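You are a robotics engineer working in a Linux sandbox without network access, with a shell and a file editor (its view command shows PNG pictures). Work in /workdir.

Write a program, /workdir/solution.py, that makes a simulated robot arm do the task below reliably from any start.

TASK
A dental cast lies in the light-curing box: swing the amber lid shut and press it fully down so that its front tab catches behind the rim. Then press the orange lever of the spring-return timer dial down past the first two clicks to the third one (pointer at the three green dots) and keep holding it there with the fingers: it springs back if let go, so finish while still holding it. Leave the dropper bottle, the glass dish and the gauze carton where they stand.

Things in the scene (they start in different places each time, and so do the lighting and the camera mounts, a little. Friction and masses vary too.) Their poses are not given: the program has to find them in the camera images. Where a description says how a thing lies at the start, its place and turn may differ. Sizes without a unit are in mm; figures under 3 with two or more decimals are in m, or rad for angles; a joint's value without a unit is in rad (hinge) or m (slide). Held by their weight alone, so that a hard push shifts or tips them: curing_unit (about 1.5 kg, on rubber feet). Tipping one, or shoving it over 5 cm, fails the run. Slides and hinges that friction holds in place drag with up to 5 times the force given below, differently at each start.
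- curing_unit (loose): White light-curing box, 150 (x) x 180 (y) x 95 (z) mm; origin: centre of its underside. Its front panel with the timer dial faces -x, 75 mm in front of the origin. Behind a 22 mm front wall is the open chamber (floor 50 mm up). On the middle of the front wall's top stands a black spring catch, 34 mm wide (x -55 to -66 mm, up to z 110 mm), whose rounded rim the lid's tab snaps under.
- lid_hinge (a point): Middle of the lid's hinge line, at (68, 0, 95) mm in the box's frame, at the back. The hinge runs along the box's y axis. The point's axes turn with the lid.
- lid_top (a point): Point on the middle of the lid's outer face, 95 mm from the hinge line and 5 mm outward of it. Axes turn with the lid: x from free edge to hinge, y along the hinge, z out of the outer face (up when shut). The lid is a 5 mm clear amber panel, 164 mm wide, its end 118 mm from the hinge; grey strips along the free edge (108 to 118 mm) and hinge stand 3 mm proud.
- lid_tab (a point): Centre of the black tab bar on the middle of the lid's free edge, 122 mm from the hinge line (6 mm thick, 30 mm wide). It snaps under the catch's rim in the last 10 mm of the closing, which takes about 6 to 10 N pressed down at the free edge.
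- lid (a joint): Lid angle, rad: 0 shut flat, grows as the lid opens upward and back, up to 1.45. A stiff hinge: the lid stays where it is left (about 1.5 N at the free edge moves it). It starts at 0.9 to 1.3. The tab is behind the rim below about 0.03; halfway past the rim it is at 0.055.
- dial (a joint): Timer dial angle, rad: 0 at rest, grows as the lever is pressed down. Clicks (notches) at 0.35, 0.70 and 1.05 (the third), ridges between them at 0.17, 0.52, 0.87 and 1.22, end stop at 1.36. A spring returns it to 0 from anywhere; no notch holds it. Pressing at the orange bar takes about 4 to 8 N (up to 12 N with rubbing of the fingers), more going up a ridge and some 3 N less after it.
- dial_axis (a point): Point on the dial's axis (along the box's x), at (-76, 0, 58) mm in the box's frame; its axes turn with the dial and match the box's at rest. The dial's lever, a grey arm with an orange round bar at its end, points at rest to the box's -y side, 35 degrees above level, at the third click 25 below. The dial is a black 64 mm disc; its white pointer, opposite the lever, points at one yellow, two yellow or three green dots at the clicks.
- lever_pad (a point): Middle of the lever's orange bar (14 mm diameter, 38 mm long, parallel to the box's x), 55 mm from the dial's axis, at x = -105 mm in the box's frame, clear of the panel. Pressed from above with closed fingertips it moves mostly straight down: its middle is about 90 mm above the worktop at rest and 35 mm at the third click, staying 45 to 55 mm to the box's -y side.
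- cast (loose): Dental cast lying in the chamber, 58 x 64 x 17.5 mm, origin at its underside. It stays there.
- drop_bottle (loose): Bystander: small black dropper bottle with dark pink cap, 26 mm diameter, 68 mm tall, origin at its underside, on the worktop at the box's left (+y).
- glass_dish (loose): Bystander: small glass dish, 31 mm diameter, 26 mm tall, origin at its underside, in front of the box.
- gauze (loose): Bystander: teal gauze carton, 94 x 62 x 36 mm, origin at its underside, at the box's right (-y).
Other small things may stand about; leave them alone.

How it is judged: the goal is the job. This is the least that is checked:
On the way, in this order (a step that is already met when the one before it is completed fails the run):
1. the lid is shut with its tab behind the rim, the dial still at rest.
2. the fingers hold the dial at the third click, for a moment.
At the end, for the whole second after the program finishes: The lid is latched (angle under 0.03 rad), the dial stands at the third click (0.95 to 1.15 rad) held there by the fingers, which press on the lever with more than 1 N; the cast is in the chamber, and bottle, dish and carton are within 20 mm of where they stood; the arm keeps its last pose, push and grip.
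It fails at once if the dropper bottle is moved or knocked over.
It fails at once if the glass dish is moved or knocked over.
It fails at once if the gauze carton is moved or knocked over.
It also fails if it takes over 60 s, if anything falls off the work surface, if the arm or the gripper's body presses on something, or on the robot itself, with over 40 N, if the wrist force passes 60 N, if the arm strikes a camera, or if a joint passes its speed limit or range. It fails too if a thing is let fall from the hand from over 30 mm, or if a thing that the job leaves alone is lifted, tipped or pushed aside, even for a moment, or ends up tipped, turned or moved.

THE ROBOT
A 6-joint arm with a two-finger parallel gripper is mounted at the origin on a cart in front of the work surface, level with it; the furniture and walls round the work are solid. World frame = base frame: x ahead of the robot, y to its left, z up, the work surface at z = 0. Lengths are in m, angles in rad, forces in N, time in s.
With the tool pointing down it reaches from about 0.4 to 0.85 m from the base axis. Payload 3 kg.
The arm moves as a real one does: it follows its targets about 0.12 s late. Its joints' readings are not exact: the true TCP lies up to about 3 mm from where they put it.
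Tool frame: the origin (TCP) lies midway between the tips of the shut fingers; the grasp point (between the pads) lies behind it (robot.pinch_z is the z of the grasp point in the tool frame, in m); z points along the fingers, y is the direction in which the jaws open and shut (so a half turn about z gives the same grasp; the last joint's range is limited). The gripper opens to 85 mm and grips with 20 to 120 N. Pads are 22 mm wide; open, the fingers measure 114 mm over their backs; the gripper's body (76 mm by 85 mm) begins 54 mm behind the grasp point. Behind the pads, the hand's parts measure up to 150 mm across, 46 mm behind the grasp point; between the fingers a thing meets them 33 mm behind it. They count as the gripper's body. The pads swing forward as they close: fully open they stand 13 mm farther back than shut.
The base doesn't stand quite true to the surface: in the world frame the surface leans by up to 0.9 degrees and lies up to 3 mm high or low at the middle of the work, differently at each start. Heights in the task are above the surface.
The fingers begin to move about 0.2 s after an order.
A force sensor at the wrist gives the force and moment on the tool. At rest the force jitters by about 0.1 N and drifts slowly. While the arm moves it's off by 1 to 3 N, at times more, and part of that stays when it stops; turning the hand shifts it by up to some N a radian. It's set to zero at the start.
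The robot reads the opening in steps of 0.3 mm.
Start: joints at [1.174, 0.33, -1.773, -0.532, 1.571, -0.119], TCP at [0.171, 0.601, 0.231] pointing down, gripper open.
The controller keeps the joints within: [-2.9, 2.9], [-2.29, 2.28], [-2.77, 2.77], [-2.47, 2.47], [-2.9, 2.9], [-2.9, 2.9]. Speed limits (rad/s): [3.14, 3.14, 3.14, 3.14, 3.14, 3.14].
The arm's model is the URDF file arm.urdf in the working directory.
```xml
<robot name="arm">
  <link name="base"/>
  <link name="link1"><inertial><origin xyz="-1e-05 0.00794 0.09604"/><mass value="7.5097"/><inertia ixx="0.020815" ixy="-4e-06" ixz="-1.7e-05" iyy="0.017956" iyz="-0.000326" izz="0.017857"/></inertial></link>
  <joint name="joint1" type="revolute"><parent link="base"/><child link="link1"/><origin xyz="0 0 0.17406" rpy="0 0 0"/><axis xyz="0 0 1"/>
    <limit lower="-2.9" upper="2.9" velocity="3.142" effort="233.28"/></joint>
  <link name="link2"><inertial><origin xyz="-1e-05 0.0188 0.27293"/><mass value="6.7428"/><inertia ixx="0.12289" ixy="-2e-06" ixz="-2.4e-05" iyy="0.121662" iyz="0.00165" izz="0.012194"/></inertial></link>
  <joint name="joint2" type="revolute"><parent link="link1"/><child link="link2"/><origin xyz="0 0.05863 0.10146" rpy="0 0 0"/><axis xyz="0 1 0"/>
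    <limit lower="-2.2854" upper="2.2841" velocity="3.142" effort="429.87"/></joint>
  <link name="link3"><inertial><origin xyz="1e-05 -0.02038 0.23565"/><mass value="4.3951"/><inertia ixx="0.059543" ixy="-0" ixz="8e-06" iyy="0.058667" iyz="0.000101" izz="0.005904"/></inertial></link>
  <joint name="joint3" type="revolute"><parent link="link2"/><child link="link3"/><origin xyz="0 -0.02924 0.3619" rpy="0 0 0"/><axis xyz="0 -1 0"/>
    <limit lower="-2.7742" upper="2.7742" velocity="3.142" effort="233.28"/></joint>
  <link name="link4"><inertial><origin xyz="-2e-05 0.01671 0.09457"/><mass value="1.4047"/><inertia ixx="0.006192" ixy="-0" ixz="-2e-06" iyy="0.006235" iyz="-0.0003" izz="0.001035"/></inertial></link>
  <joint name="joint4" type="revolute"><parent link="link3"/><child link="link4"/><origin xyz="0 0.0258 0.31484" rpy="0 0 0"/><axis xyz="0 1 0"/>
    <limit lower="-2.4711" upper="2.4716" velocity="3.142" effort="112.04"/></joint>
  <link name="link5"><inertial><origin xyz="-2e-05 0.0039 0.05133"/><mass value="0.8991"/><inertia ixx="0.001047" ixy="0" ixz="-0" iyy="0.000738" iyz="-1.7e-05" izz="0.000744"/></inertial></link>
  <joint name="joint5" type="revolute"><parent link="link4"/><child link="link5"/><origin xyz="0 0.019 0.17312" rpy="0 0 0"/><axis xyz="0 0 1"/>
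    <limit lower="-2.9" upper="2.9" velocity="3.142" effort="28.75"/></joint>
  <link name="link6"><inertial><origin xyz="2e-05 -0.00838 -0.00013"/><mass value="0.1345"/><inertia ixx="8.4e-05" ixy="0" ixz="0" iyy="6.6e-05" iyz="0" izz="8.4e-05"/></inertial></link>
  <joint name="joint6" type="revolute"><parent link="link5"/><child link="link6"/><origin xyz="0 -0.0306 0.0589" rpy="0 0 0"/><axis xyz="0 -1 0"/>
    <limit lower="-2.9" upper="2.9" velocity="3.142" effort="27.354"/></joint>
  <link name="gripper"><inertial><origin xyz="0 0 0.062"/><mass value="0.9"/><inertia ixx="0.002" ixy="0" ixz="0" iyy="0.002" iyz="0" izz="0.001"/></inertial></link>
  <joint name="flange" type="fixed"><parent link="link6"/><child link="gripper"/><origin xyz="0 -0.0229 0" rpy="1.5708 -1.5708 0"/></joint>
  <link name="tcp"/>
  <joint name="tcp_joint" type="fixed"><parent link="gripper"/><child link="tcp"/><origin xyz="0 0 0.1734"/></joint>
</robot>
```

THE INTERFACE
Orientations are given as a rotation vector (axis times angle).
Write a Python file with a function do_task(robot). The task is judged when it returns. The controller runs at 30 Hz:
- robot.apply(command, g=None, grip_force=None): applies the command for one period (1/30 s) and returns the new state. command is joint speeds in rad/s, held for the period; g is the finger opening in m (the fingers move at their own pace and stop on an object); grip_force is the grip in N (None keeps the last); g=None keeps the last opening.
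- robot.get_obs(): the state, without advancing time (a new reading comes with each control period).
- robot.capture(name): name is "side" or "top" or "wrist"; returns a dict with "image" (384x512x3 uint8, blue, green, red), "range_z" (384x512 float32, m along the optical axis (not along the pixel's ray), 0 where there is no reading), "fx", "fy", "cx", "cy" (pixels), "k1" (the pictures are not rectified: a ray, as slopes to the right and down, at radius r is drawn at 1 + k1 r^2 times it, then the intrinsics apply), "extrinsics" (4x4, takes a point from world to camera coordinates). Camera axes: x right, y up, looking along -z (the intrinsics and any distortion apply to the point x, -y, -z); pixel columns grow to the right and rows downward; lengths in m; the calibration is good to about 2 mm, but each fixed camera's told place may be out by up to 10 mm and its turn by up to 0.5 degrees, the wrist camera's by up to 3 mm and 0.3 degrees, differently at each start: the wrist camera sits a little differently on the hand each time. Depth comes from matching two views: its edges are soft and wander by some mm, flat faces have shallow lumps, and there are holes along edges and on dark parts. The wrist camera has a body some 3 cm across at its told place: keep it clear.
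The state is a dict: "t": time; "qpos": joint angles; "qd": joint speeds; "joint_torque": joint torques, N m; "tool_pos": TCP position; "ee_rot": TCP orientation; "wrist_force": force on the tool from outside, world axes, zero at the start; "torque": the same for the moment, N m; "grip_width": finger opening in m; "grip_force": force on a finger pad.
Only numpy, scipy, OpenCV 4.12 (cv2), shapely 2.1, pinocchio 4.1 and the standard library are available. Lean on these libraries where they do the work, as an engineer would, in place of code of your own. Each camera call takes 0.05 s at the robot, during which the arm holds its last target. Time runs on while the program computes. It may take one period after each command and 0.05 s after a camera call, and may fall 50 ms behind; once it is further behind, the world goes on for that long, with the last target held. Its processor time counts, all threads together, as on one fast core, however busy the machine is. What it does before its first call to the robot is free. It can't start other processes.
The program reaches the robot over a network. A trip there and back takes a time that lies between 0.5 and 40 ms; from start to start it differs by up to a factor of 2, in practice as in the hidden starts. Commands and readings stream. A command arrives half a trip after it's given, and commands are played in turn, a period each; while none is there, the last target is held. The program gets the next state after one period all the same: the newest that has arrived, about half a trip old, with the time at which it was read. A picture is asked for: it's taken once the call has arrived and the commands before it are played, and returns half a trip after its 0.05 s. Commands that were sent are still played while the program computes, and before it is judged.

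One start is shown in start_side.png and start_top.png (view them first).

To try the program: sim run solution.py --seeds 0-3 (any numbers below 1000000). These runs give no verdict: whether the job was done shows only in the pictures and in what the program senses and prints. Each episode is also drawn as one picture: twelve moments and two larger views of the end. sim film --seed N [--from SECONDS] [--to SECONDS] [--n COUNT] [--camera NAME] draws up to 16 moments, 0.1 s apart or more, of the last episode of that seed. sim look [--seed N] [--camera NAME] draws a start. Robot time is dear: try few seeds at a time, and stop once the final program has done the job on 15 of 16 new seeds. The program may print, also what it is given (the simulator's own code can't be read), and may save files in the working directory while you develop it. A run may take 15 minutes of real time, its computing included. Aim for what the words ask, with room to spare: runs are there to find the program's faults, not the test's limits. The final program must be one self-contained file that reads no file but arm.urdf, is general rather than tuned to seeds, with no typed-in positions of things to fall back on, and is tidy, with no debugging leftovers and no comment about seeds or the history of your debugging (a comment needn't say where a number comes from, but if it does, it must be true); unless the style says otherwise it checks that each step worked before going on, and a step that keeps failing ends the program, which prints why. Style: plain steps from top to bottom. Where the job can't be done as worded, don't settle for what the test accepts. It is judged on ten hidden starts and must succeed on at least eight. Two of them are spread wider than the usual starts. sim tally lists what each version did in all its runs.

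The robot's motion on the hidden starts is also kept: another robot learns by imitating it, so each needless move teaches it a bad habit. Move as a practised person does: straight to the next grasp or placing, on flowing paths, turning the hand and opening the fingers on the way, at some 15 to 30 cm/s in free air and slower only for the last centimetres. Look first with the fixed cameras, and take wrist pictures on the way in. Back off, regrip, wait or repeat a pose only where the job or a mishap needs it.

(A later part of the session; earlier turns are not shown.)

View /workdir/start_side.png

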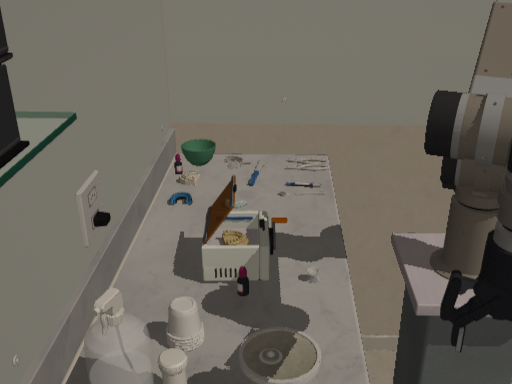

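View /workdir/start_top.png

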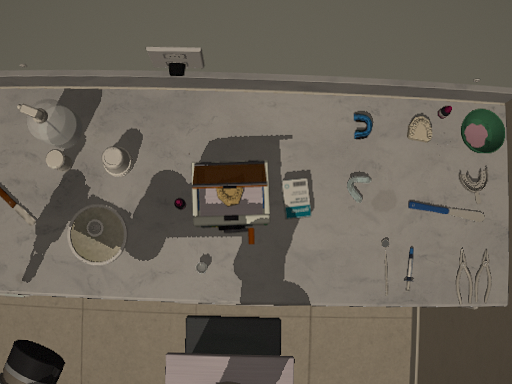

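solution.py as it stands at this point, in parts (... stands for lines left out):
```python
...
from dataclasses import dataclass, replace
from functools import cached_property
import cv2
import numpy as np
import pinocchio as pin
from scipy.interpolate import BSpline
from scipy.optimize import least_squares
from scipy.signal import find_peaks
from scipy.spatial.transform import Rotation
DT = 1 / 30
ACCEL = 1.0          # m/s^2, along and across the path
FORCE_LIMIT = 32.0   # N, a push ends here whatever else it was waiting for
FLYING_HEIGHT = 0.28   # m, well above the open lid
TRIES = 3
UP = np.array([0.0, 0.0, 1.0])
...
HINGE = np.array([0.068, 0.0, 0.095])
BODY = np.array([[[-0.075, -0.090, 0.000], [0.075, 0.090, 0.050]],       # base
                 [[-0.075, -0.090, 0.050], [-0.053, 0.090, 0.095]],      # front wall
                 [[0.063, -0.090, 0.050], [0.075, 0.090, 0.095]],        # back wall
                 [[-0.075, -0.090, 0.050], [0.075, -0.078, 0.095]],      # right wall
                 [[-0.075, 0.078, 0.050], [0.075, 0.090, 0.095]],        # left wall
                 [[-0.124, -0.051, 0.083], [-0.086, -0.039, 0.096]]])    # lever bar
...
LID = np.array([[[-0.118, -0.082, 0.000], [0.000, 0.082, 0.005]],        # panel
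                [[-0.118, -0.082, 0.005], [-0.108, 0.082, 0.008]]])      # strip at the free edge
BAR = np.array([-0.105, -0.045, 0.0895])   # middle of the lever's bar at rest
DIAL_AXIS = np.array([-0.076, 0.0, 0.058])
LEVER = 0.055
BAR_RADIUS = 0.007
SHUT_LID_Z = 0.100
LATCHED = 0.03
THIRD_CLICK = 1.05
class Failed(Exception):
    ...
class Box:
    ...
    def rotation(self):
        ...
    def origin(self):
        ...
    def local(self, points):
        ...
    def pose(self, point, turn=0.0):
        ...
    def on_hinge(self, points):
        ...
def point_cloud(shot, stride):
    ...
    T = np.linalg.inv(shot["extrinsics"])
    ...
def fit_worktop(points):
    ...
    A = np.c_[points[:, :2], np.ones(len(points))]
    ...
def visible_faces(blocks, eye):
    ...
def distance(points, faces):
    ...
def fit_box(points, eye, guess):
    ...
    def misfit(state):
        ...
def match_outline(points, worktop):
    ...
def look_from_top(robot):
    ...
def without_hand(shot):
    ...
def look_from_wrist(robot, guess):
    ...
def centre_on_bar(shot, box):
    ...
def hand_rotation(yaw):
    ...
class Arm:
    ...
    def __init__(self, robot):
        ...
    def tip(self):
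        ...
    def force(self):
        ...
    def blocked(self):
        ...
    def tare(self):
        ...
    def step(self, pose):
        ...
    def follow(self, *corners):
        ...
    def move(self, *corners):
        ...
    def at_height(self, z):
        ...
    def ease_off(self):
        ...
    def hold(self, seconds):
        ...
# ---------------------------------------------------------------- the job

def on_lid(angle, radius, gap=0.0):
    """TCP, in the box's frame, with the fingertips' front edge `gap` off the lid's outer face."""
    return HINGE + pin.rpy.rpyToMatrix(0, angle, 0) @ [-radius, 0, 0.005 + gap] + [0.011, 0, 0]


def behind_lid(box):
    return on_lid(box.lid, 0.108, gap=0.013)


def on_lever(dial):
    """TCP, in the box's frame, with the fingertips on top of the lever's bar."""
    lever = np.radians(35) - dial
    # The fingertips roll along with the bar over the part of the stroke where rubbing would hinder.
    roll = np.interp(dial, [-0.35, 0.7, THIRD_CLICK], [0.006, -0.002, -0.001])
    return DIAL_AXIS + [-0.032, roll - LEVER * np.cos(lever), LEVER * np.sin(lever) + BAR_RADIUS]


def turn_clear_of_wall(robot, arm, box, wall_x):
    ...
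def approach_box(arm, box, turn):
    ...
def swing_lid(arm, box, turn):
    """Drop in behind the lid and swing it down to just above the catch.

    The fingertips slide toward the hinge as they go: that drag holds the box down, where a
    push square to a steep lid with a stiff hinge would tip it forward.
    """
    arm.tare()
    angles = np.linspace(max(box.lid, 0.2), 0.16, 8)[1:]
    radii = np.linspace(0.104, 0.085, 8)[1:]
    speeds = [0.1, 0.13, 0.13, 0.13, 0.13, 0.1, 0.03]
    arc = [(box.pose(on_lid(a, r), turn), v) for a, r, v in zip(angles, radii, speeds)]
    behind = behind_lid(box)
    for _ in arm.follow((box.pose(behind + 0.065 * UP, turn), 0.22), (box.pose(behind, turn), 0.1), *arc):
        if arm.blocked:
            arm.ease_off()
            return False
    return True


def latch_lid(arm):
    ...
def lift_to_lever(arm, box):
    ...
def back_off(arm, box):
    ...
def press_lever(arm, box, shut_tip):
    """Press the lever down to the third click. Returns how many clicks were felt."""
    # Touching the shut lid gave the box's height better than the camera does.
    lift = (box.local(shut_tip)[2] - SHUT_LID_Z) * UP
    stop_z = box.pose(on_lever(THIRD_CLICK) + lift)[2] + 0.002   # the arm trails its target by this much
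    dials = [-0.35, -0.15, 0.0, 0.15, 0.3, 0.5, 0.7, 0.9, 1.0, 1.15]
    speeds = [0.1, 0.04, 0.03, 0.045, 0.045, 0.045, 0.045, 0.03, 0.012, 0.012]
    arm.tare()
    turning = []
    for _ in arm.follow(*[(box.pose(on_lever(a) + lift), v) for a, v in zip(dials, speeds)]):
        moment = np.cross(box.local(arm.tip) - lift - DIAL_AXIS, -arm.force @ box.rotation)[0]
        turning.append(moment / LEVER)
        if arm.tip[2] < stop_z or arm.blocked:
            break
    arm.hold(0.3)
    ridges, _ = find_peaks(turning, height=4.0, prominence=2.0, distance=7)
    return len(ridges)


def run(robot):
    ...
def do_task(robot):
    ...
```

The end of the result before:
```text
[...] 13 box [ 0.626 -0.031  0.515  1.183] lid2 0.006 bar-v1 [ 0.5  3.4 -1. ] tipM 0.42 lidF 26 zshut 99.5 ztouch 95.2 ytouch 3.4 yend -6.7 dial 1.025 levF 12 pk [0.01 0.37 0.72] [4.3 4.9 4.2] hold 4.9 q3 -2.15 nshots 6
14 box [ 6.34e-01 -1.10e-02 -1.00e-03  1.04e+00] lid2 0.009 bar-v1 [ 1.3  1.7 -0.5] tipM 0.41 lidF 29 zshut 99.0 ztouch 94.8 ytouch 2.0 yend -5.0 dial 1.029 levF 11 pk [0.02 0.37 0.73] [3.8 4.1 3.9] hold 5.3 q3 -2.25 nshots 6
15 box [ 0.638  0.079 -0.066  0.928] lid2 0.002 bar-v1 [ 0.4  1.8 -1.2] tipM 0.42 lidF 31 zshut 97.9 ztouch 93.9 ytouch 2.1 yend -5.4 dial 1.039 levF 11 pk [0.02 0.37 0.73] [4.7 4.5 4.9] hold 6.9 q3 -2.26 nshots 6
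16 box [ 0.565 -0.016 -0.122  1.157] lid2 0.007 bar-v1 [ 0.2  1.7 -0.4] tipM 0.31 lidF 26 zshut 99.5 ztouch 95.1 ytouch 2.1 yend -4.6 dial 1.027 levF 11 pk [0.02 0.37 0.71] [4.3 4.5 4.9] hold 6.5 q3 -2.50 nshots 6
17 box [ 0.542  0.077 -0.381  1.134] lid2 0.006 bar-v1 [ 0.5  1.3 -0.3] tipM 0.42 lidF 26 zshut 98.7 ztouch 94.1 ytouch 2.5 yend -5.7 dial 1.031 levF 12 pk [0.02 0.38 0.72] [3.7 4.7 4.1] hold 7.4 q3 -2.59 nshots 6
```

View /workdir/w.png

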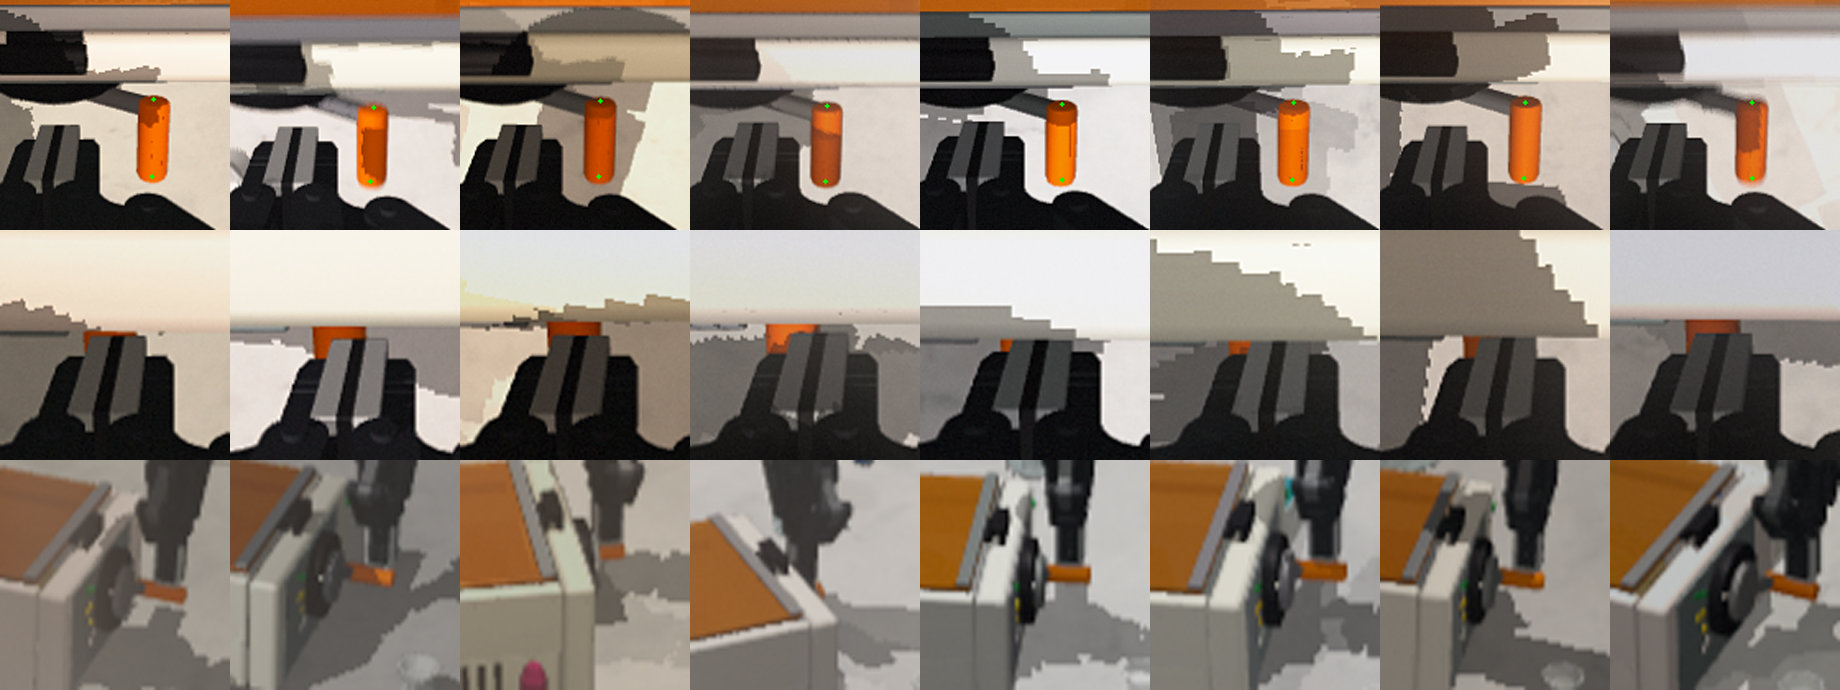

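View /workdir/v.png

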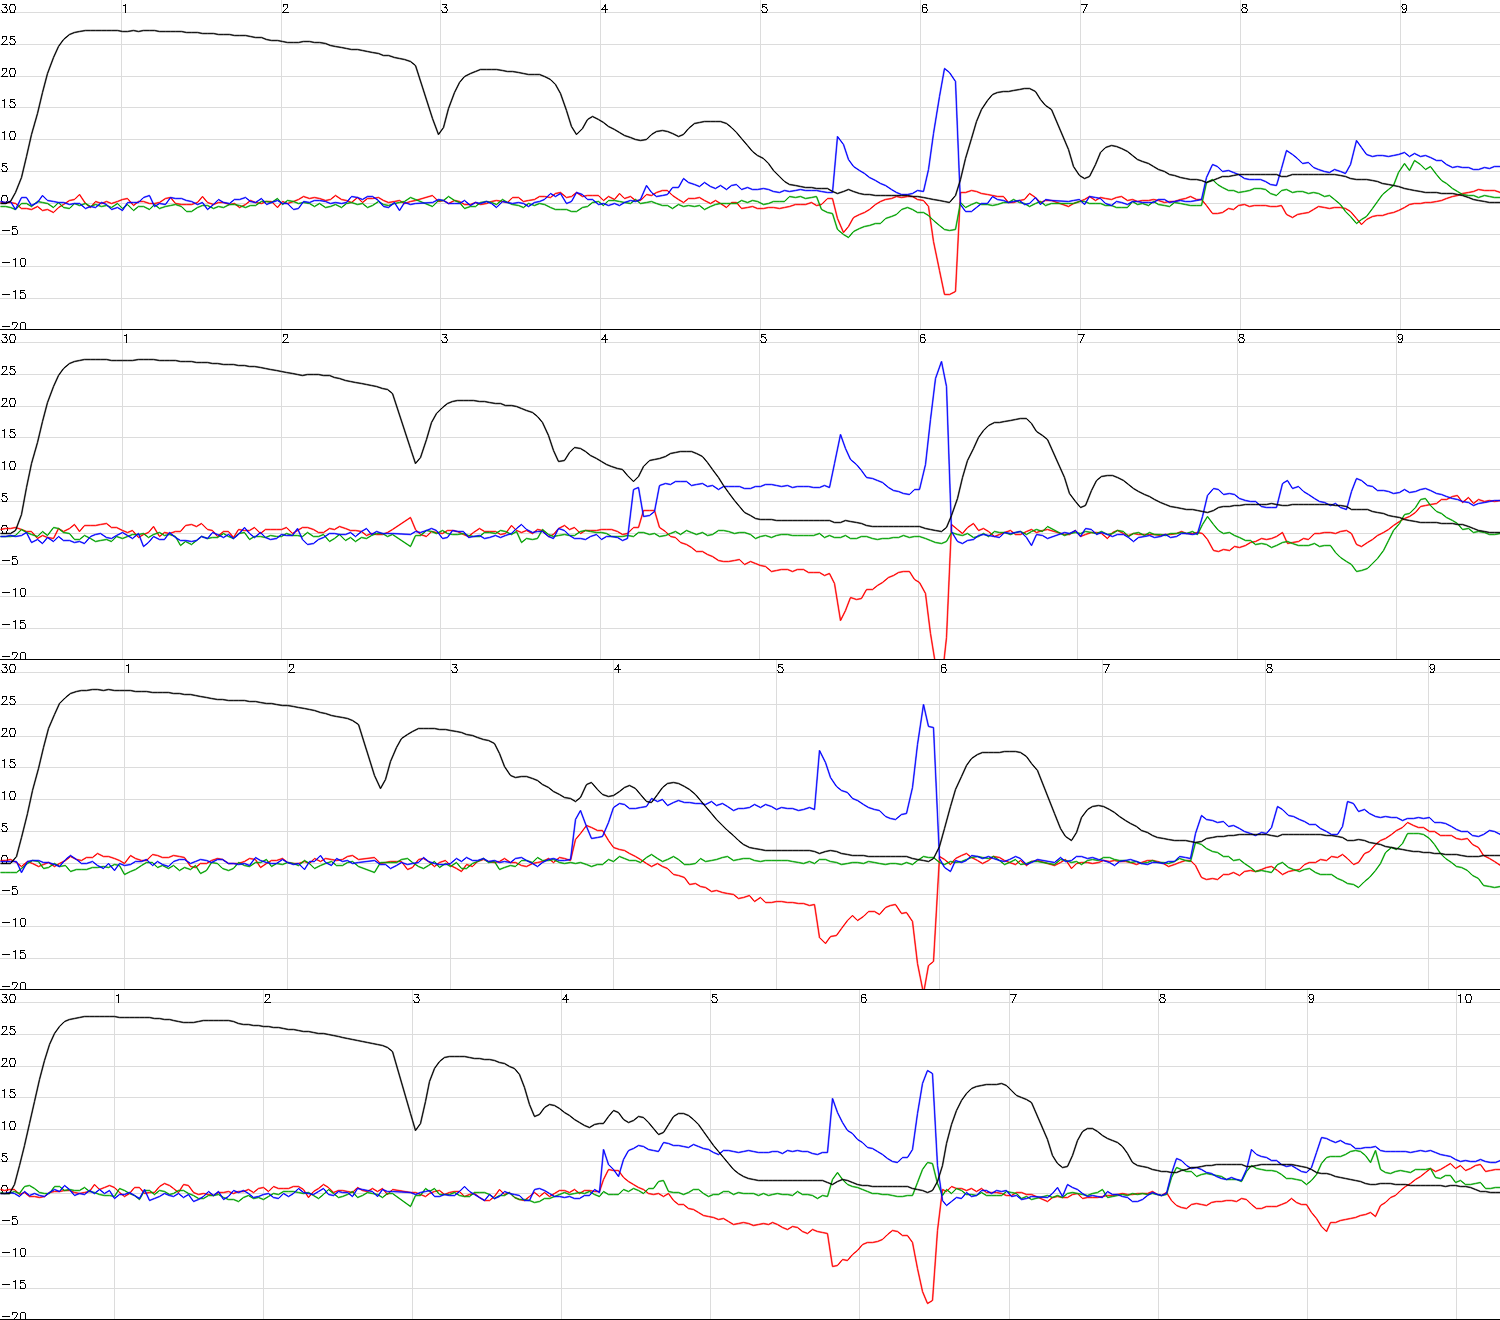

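```bash
cd /workdir; python3 - <<'E'
s=open('solution.py').read()
def rep(a,b):
    global s
    assert s.count(a)==1,a
    s=s.replace(a,b)
rep("[-0.35, 0.7, THIRD_CLICK], [0.006, -0.002, -0.001]","[-0.35, 0.65, THIRD_CLICK], [0.0065, -0.001, 0.002]")
rep("# the arm trails its target by this much","# the arm runs on by about this much")
rep('''def behind_lid(box):
''','''def behind_lid(box):
    """Where the swing begins: behind the lid, just below its free edge."""
''')
rep('''    push square to a steep lid with a stiff hinge would tip it forward.
''','''    push square to a steep lid with a stiff hinge could tip it forward. False if blocked.
''')
open('solution.py','w').write(s)
E
sed -n '1,45p;245,400p' solution.py
```

```bash
cd /workdir; sim run solution.py --seeds 1000-1007 | grep -v -e drawn -e printed
```

```text
"""Shut and latch the curing box's lid, then hold its timer lever at the third click.

Both are done with the shut fingertips pointing down. A hand pose is (x, y, z, yaw).
"""
from dataclasses import dataclass, replace
from functools import cached_property

import cv2
import numpy as np
import pinocchio as pin
from scipy.interpolate import BSpline
from scipy.optimize import least_squares
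from scipy.signal import find_peaks
from scipy.spatial.transform import Rotation

DT = 1 / 30
ACCEL = 1.0          # m/s^2, along and across the path
FORCE_LIMIT = 32.0   # N, a push ends here whatever else it was waiting for
FLYING_HEIGHT = 0.28   # m, well above the open lid
TRIES = 3
UP = np.array([0.0, 0.0, 1.0])

# The box in its own frame; each block is (low corner, high corner).
HINGE = np.array([0.068, 0.0, 0.095])
BODY = np.array([[[-0.075, -0.090, 0.000], [0.075, 0.090, 0.050]],       # base
                 [[-0.075, -0.090, 0.050], [-0.053, 0.090, 0.095]],      # front wall
                 [[0.063, -0.090, 0.050], [0.075, 0.090, 0.095]],        # back wall
                 [[-0.075, -0.090, 0.050], [0.075, -0.078, 0.095]],      # right wall
                 [[-0.075, 0.078, 0.050], [0.075, 0.090, 0.095]],        # left wall
                 [[-0.124, -0.051, 0.083], [-0.086, -0.039, 0.096]]])    # lever bar
# The lid in the hinge's frame.
LID = np.array([[[-0.118, -0.082, 0.000], [0.000, 0.082, 0.005]],        # panel
                [[-0.118, -0.082, 0.005], [-0.108, 0.082, 0.008]]])      # strip at the free edge
BAR = np.array([-0.105, -0.045, 0.0895])   # middle of the lever's bar at rest
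DIAL_AXIS = np.array([-0.076, 0.0, 0.058])
LEVER = 0.055
BAR_RADIUS = 0.007
SHUT_LID_Z = 0.100
LATCHED = 0.03
THIRD_CLICK = 1.05


class Failed(Exception):
    """A step kept failing; the message says why."""

            q = q + np.linalg.solve(J, np.r_[pose[:3] - T.translation, pin.log3(R @ T.rotation.T)])
        if np.any(abs(q) > self.model.upperPositionLimit - 0.01):
            raise Failed("the path leaves the arm's reach")
        self.obs = self.robot.apply((q - self.q) / DT, g=0.0, grip_force=60.0)
        self.q, self.target = q, pose

    def follow(self, *corners):
        """Run along a curve that rounds the (pose, speed) corners and ends on the last one.

        Yields after each period, so that the caller can feel its way and break off.
        """
        points = np.array([np.r_[self.target, corners[0][1]]] + [np.r_[corner] for corner in corners])
        degree = min(2, len(corners))
        knots = np.r_[np.zeros(degree), np.linspace(0, 1, len(points) - degree + 1), np.ones(degree)]
        path = BSpline(knots, points, degree)(np.linspace(0, 1, 300))
        steps = np.diff(path[:, :4], axis=0) * [1, 1, 1, 0.1]   # a radian counts as 10 cm
        ds = np.linalg.norm(steps, axis=1) + 1e-9
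        bend = np.linalg.norm(np.diff(steps / ds[:, None], axis=0), axis=1) / ds[1:] + 1e-9

        # The fastest speeds that keep to the corners' speeds and to ACCEL.
        v2 = np.minimum(path[:, 4] ** 2, np.r_[max(self.speed, 0.01) ** 2, ACCEL / bend, np.inf])
        gain = 2 * ACCEL * np.r_[0, np.cumsum(ds)]
        v = np.sqrt(np.minimum(np.minimum.accumulate(v2 - gain) + gain,
                               np.minimum.accumulate((v2 + gain)[::-1])[::-1] - gain))
        times = np.r_[0, np.cumsum(2 * ds / (v[1:] + v[:-1]))]

        for t in np.linspace(0, times[-1], int(times[-1] / DT) + 2)[1:]:
            self.step(np.array([np.interp(t, times, column) for column in path[:, :4].T]))
            self.speed = np.interp(t, times, v)
            yield

    def move(self, *corners):
        for _ in self.follow(*corners):
            pass

    def at_height(self, z):
        """The pose straight above or below the present target."""
        return np.r_[self.target[:2], z, self.target[3]]

    def ease_off(self):
        """End a downward push at once by taking the target back up to the fingertips."""
        self.step(self.at_height(self.tip[2]))
        self.speed = 0.06

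    def hold(self, seconds):
        self.speed = 0.0
        for _ in range(round(seconds / DT)):
            self.step(self.target)


# ---------------------------------------------------------------- the job

def on_lid(angle, radius, gap=0.0):
    """TCP, in the box's frame, with the fingertips' front edge `gap` off the lid's outer face."""
    return HINGE + pin.rpy.rpyToMatrix(0, angle, 0) @ [-radius, 0, 0.005 + gap] + [0.011, 0, 0]


def behind_lid(box):
    """Where the swing begins: behind the lid, just below its free edge."""
    return on_lid(box.lid, 0.108, gap=0.013)


def on_lever(dial):
    """TCP, in the box's frame, with the fingertips on top of the lever's bar."""
    lever = np.radians(35) - dial
    # The fingertips roll along with the bar over the part of the stroke where rubbing would hinder.
    roll = np.interp(dial, [-0.35, 0.65, THIRD_CLICK], [0.0065, -0.001, 0.002])
    return DIAL_AXIS + [-0.032, roll - LEVER * np.cos(lever), LEVER * np.sin(lever) + BAR_RADIUS]


def turn_clear_of_wall(robot, arm, box, wall_x):
    """The least turn of the hand that keeps the wrist camera off the wall when behind the lid."""
    eye = np.linalg.inv(robot.capture("wrist")["extrinsics"])[:3, 3]
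    mount = (eye - arm.tip) @ hand_rotation(arm.target[3])
    for turn in np.radians(np.arange(0, 91, 15)):
        pose = box.pose(behind_lid(box), turn)
        if pose[0] + (hand_rotation(pose[3]) @ mount)[0] < wall_x - 0.035:
            break
    return turn


def approach_box(arm, box, turn):
    """Fly toward the back of the lid, as far as a place where the wrist camera sees the whole box."""
    goal = box.pose(behind_lid(box), turn)
    goal[2] = FLYING_HEIGHT
    view = goal + [-0.05, 0.14, 0, 0.2 * (arm.target[3] - goal[3])]
    bend = view + [-0.06, 0.15, 0, 0.25 * (arm.target[3] - goal[3])]
    arm.move((bend, 0.28), (view, 0.22))


def swing_lid(arm, box, turn):
    """Drop in behind the lid and swing it down to just above the catch.

    The fingertips slide toward the hinge as they go: that drag holds the box down, where a
    push square to a steep lid with a stiff hinge could tip it forward. False if blocked.
    """
    arm.tare()
    angles = np.linspace(max(box.lid, 0.2), 0.16, 8)[1:]
    radii = np.linspace(0.104, 0.085, 8)[1:]
    speeds = [0.1, 0.13, 0.13, 0.13, 0.13, 0.1, 0.03]
    arc = [(box.pose(on_lid(a, r), turn), v) for a, r, v in zip(angles, radii, speeds)]
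    behind = behind_lid(box)
    for _ in arm.follow((box.pose(behind + 0.065 * UP, turn), 0.22), (box.pose(behind, turn), 0.1), *arc):
        if arm.blocked:
            arm.ease_off()
            return False
    return True


def latch_lid(arm):
    """Press the tab past the rim until the lid bottoms. Returns the TCP there, or None."""
    drag = arm.force[2]
    for _ in arm.follow((arm.at_height(arm.target[2] - 0.02), 0.02)):
        if arm.force[2] > drag + 3.5:
            break
    rim_z = arm.tip[2]

    # Past the rim the force falls off; it rises again when the lid is down.
    least = np.inf
    for _ in arm.follow((arm.at_height(rim_z - 0.015), 0.01)):
        if arm.tip[2] < rim_z - 0.003:
            least = min(least, arm.force[2])
        if arm.force[2] > least + 6 or arm.blocked:
            shut_tip = arm.tip
            arm.ease_off()
            return shut_tip
    return None


def lift_to_lever(arm, box):
    """Lift off and go to just above the lever, where the wrist camera sees the lid and the bar."""
    over = box.pose([-0.098, -0.016, 0.133])
    arm.move((arm.at_height(over[2]), 0.2), (over, 0.14))


def back_off(arm, box):
    """Rise clear of the lid, however it stands, to where the wrist camera sees the whole box."""
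    over = box.pose([0.0, 0.05, FLYING_HEIGHT])
    arm.move((arm.at_height(over[2]), 0.2), (arm.at_height(over[2] + 0.01), 0.2), (over, 0.1))


def press_lever(arm, box, shut_tip):
    """Press the lever down to the third click. Returns how many clicks were felt."""
    # Touching the shut lid gave the box's height better than the camera does.
    lift = (box.local(shut_tip)[2] - SHUT_LID_Z) * UP
    stop_z = box.pose(on_lever(THIRD_CLICK) + lift)[2] + 0.002   # the arm runs on by about this much
    dials = [-0.35, -0.15, 0.0, 0.15, 0.3, 0.5, 0.7, 0.9, 1.0, 1.15]
    speeds = [0.1, 0.04, 0.03, 0.045, 0.045, 0.045, 0.045, 0.03, 0.012, 0.012]
    arm.tare()
    turning = []
    for _ in arm.follow(*[(box.pose(on_lever(a) + lift), v) for a, v in zip(dials, speeds)]):
        moment = np.cross(box.local(arm.tip) - lift - DIAL_AXIS, -arm.force @ box.rotation)[0]
        turning.append(moment / LEVER)
        if arm.tip[2] < stop_z or arm.blocked:
            break
    arm.hold(0.3)
```

```text
seed 1000: ran (11.21 s)
  peaks (forces smoothed over 0.04 s; joint_speed as a share of its limit): {'wrist_N': 25.1, 'joint_speed': 0.18}
    Lid latched; holding the dial at the third click with 7.3 N.
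seed 1001: ran (10.9 s)
  peaks (forces smoothed over 0.04 s; joint_speed as a share of its limit): {'wrist_N': 29.49, 'joint_speed': 0.17}
    Lid latched; holding the dial at the third click with 4.6 N.
seed 1002: ran (11.29 s)
  peaks (forces smoothed over 0.04 s; joint_speed as a share of its limit): {'wrist_N': 27.87, 'joint_speed': 0.18}
    Lid latched; holding the dial at the third click with 4.8 N.
seed 1003: ran (11.52 s)
  peaks (forces smoothed over 0.04 s; joint_speed as a share of its limit): {'wrist_N': 21.69, 'joint_speed': 0.16}
    Lid latched; holding the dial at the third click with 7.5 N.
seed 1004: ran (11.56 s)
  peaks (forces smoothed over 0.04 s; joint_speed as a share of its limit): {'wrist_N': 26.25, 'joint_speed': 0.18}
    Lid latched; holding the dial at the third click with 3.7 N.
seed 1005: ran (11.31 s)
  peaks (forces smoothed over 0.04 s; joint_speed as a share of its limit): {'wrist_N': 19.34, 'joint_speed': 0.16}
    Lid latched; holding the dial at the third click with 5.0 N.
seed 1006: ran (10.84 s)
  peaks (forces smoothed over 0.04 s; joint_speed as a share of its limit): {'wrist_N': 23.79, 'joint_speed': 0.16}
    Lid latched; holding the dial at the third click with 8.5 N.
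seed 1007: ran (10.18 s)
  peaks (forces smoothed over 0.04 s; joint_speed as a share of its limit): {'wrist_N': 27.93, 'joint_speed': 0.17}
    Lid latched; holding the dial at the third click with 4.2 N.
8 run
```

```bash
cd /workdir; sim run solution.py --seeds 1008-1015 | grep -v -e drawn -e printed; python3 - <<'E'
import cv2,glob,numpy as np
fs=sorted(glob.glob('pics/film_*_10??.png'),key=lambda f:f[-8:])
print(len(fs))
T=[]
for f in fs:
    im=cv2.imread(f);t=np.hstack([im[675+130:675+370,130:380],im[675+80:675+320,770:1000]]);cv2.putText(t,f[-8:-4],(5,20),0,.7,(255,255,0),2);T.append(t)
cv2.imwrite('v.png',np.vstack([np.hstack(T[i:i+4]) for i in range(0,16,4)]))
E
sim film --seed 1001 --from 3.2 --to 9.8 --n 16 --camera side; sim tally
```

View /workdir/v.png

```text
seed 1008: ran (10.72 s)
  peaks (forces smoothed over 0.04 s; joint_speed as a share of its limit): {'wrist_N': 25.71, 'joint_speed': 0.18}
    Lid latched; holding the dial at the third click with 5.2 N.
seed 1009: ran (11.65 s)
  peaks (forces smoothed over 0.04 s; joint_speed as a share of its limit): {'wrist_N': 30.9, 'joint_speed': 0.16}
    Lid latched; holding the dial at the third click with 5.6 N.
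seed 1010: ran (10.47 s)
  peaks (forces smoothed over 0.04 s; joint_speed as a share of its limit): {'wrist_N': 26.11, 'joint_speed': 0.16}
    Lid latched; holding the dial at the third click with 7.9 N.
seed 1011: ran (10.83 s)
  peaks (forces smoothed over 0.04 s; joint_speed as a share of its limit): {'wrist_N': 22.38, 'joint_speed': 0.16}
    Lid latched; holding the dial at the third click with 4.7 N.
seed 1012: ran (11.05 s)
  peaks (forces smoothed over 0.04 s; joint_speed as a share of its limit): {'wrist_N': 30.45, 'joint_speed': 0.17}
    Lid latched; holding the dial at the third click with 6.5 N.
seed 1013: ran (10.85 s)
  peaks (forces smoothed over 0.04 s; joint_speed as a share of its limit): {'wrist_N': 32.34, 'joint_speed': 0.17}
    Lid latched; holding the dial at the third click with 5.9 N.
seed 1014: ran (10.48 s)
  peaks (forces smoothed over 0.04 s; joint_speed as a share of its limit): {'wrist_N': 24.54, 'joint_speed': 0.17}
    Lid latched; holding the dial at the third click with 5.2 N.
seed 1015: ran (10.82 s)
  peaks (forces smoothed over 0.04 s; joint_speed as a share of its limit): {'wrist_N': 20.34, 'joint_speed': 0.16}
    Lid latched; holding the dial at the third click with 4.4 N.
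8 run
16
picture: /workdir/pics/part_0_1001.png
version 1, grab.py: 4 runs, on seeds 0-3; peak wrist force 0 N, highest fall 0 mm, largest shift of a thing to be left alone 0 mm
version 2, grab.py: 12 runs, on seeds 4-15; peak wrist force 0 N, highest fall 0 mm, largest shift of a thing to be left alone 0 mm
version 3, dev.py: 2 runs, on seeds 0-1; peak wrist force 1 N, highest fall 0 mm, largest shift of a thing to be left alone 0 mm
version 4, dev.py: 2 runs, on seeds 0-1; peak wrist force 51 N, highest fall 0 mm, largest shift of a thing to be left alone 0 mm
version 5, dev.py: 4 runs, on seeds 2-5; peak wrist force 29 N, highest fall 0 mm, largest shift of a thing to be left alone 0 mm
version 6, t_wall.py: 1 runs, on seeds 6; peak wrist force 25 N, highest fall 0 mm, largest shift of a thing to be left alone 0 mm
version 7, t_retry.py: 1 runs, on seeds 7; peak wrist force 54 N, highest fall 0 mm, largest shift of a thing to be left alone 0 mm
version 8, dev.py: 8 runs, on seeds 8-15; peak wrist force 32 N, highest fall 0 mm, largest shift of a thing to be left alone 0 mm
version 9, solution.py as it stands: 16 runs, on seeds 1000-1015; peak wrist force 32 N, highest fall 0 mm, largest shift of a thing to be left alone 0 mm
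```

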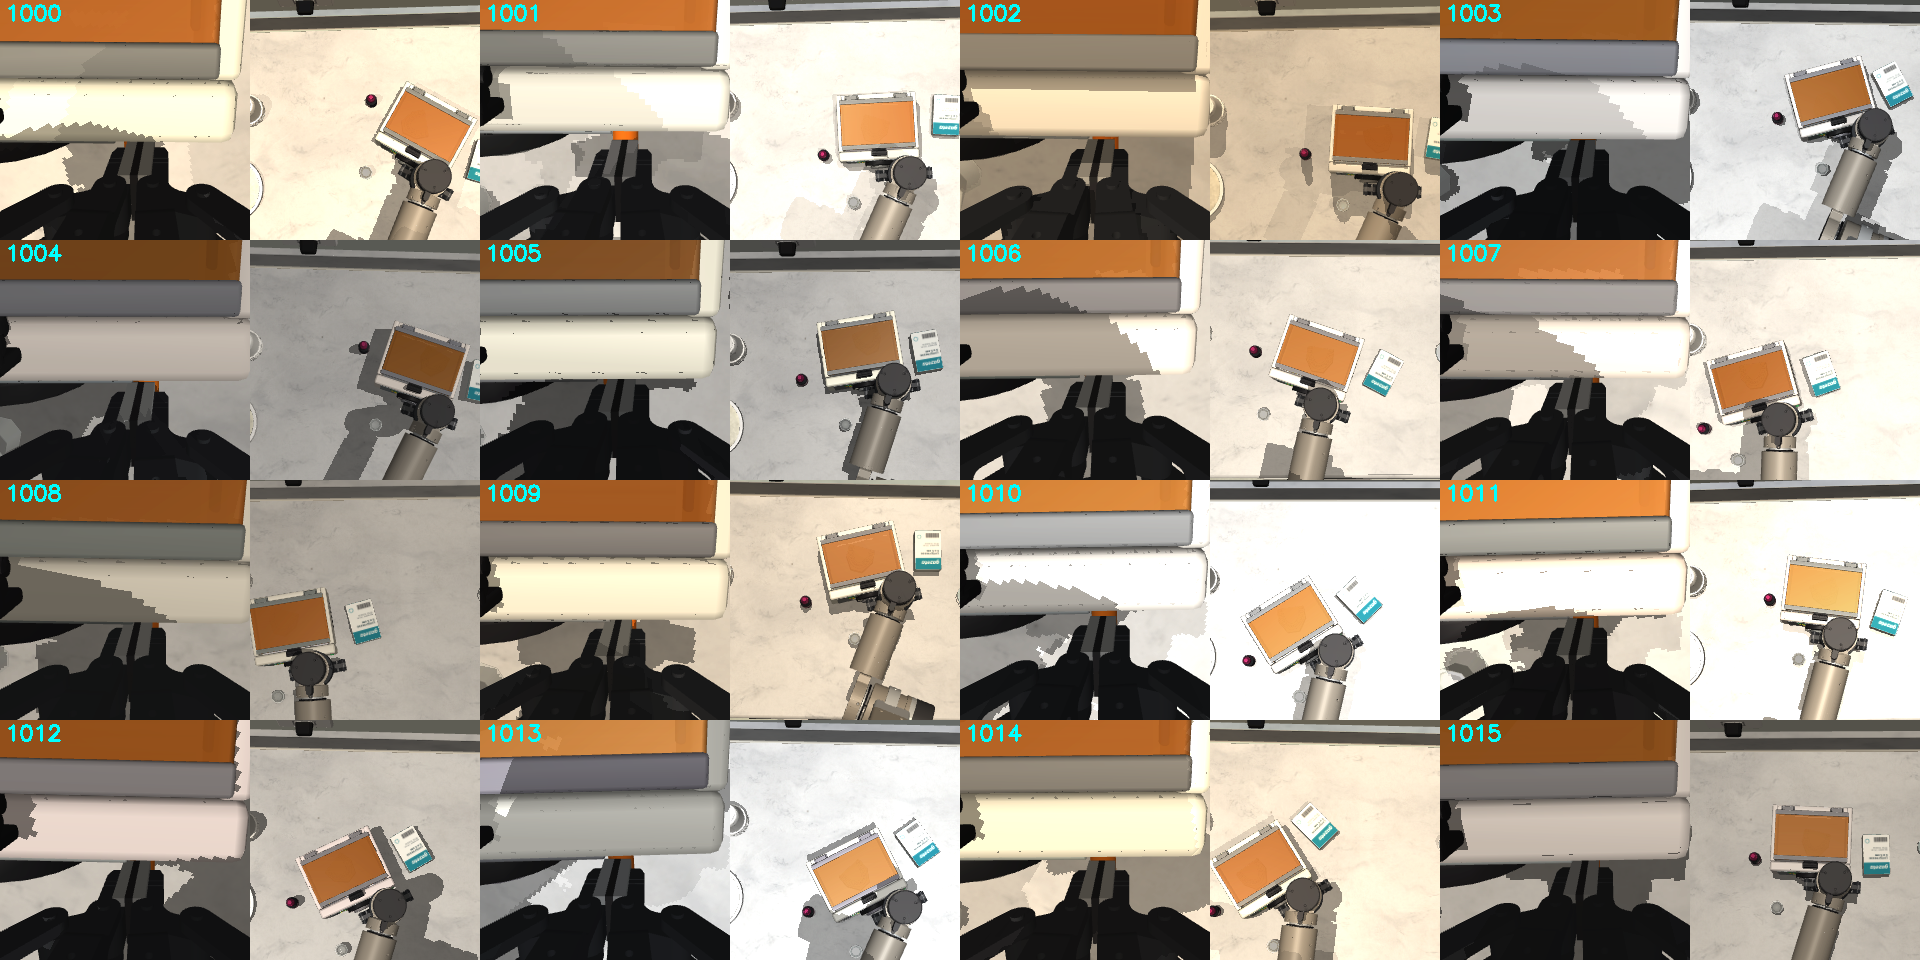

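View /workdir/pics/part_0_1001.png

```bash
cd /workdir; tail -48 solution.py; mkdir -p dev; mv an.py dev.py grab.py jt.py kin.py logger.py pc.py per.py pl.py t_*.py tb.py tp.py tq.py view.py vw.py wall.py xs.py v.png w.png data runs dev/; ls
```

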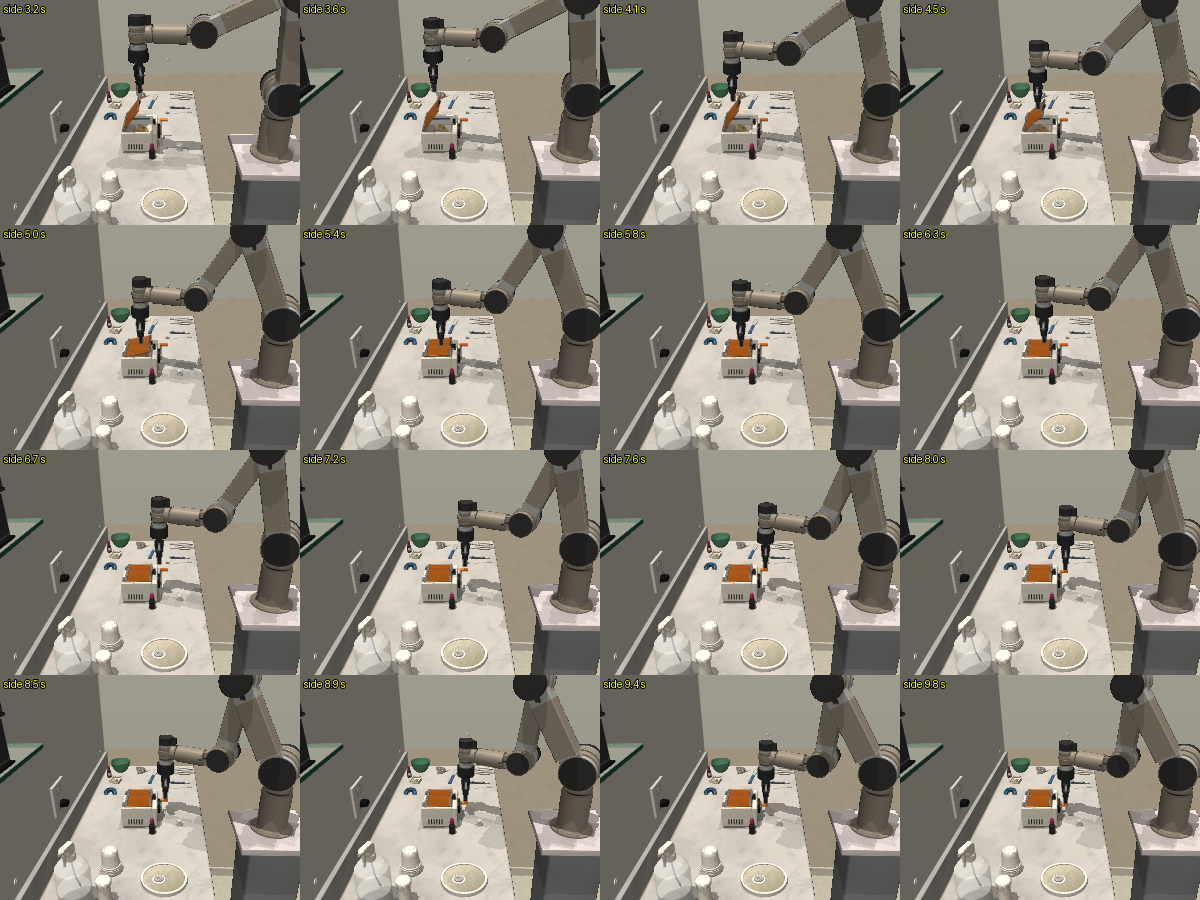

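```text
        turning.append(moment / LEVER)
        if arm.tip[2] < stop_z or arm.blocked:
            break
    arm.hold(0.3)
    ridges, _ = find_peaks(turning, height=4.0, prominence=2.0, distance=7)
    return len(ridges)


def run(robot):
    arm = Arm(robot)

    # 1. Find the box from above, then again from the wrist on the way in.
    box, wall_x = look_from_top(robot)
    turn = turn_clear_of_wall(robot, arm, box, wall_x)
    approach_box(arm, box, turn)
    box, _ = look_from_wrist(robot, box)

    # 2. Swing the lid shut and latch it; check it on the way to the lever.
    for _ in range(TRIES):
        shut_tip = latch_lid(arm) if swing_lid(arm, box, turn) else None
        if shut_tip is not None:
            lift_to_lever(arm, box)
            box, shot = look_from_wrist(robot, box)
            if box.lid < LATCHED:
                break
        back_off(arm, box)
        box, _ = look_from_wrist(robot, box)
        print(f"The lid was not pressed home; it stands at {box.lid:.2f} rad.")
    else:
        raise Failed("the lid does not latch")

    # 3. Press the lever to the third click and stay there.
    for _ in range(TRIES):
        clicks = press_lever(arm, centre_on_bar(shot, box), shut_tip)
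        if clicks == 3 and arm.force[2] > 2.0 and not arm.blocked:
            print(f"Lid latched; holding the dial at the third click with {arm.force[2]:.1f} N.")
            return
        print(f"The dial is not held at the third click ({clicks} clicks felt, {arm.force[2]:.1f} N).")
        lift_to_lever(arm, box)
        box, shot = look_from_wrist(robot, box)
    raise Failed("the dial cannot be brought to the third click")


def do_task(robot):
    try:
        run(robot)
    except Failed as reason:
        print(f"Stopped: {reason}.")
arm.urdf
dev
pics
solution.py
start_side.png
start_top.png
```

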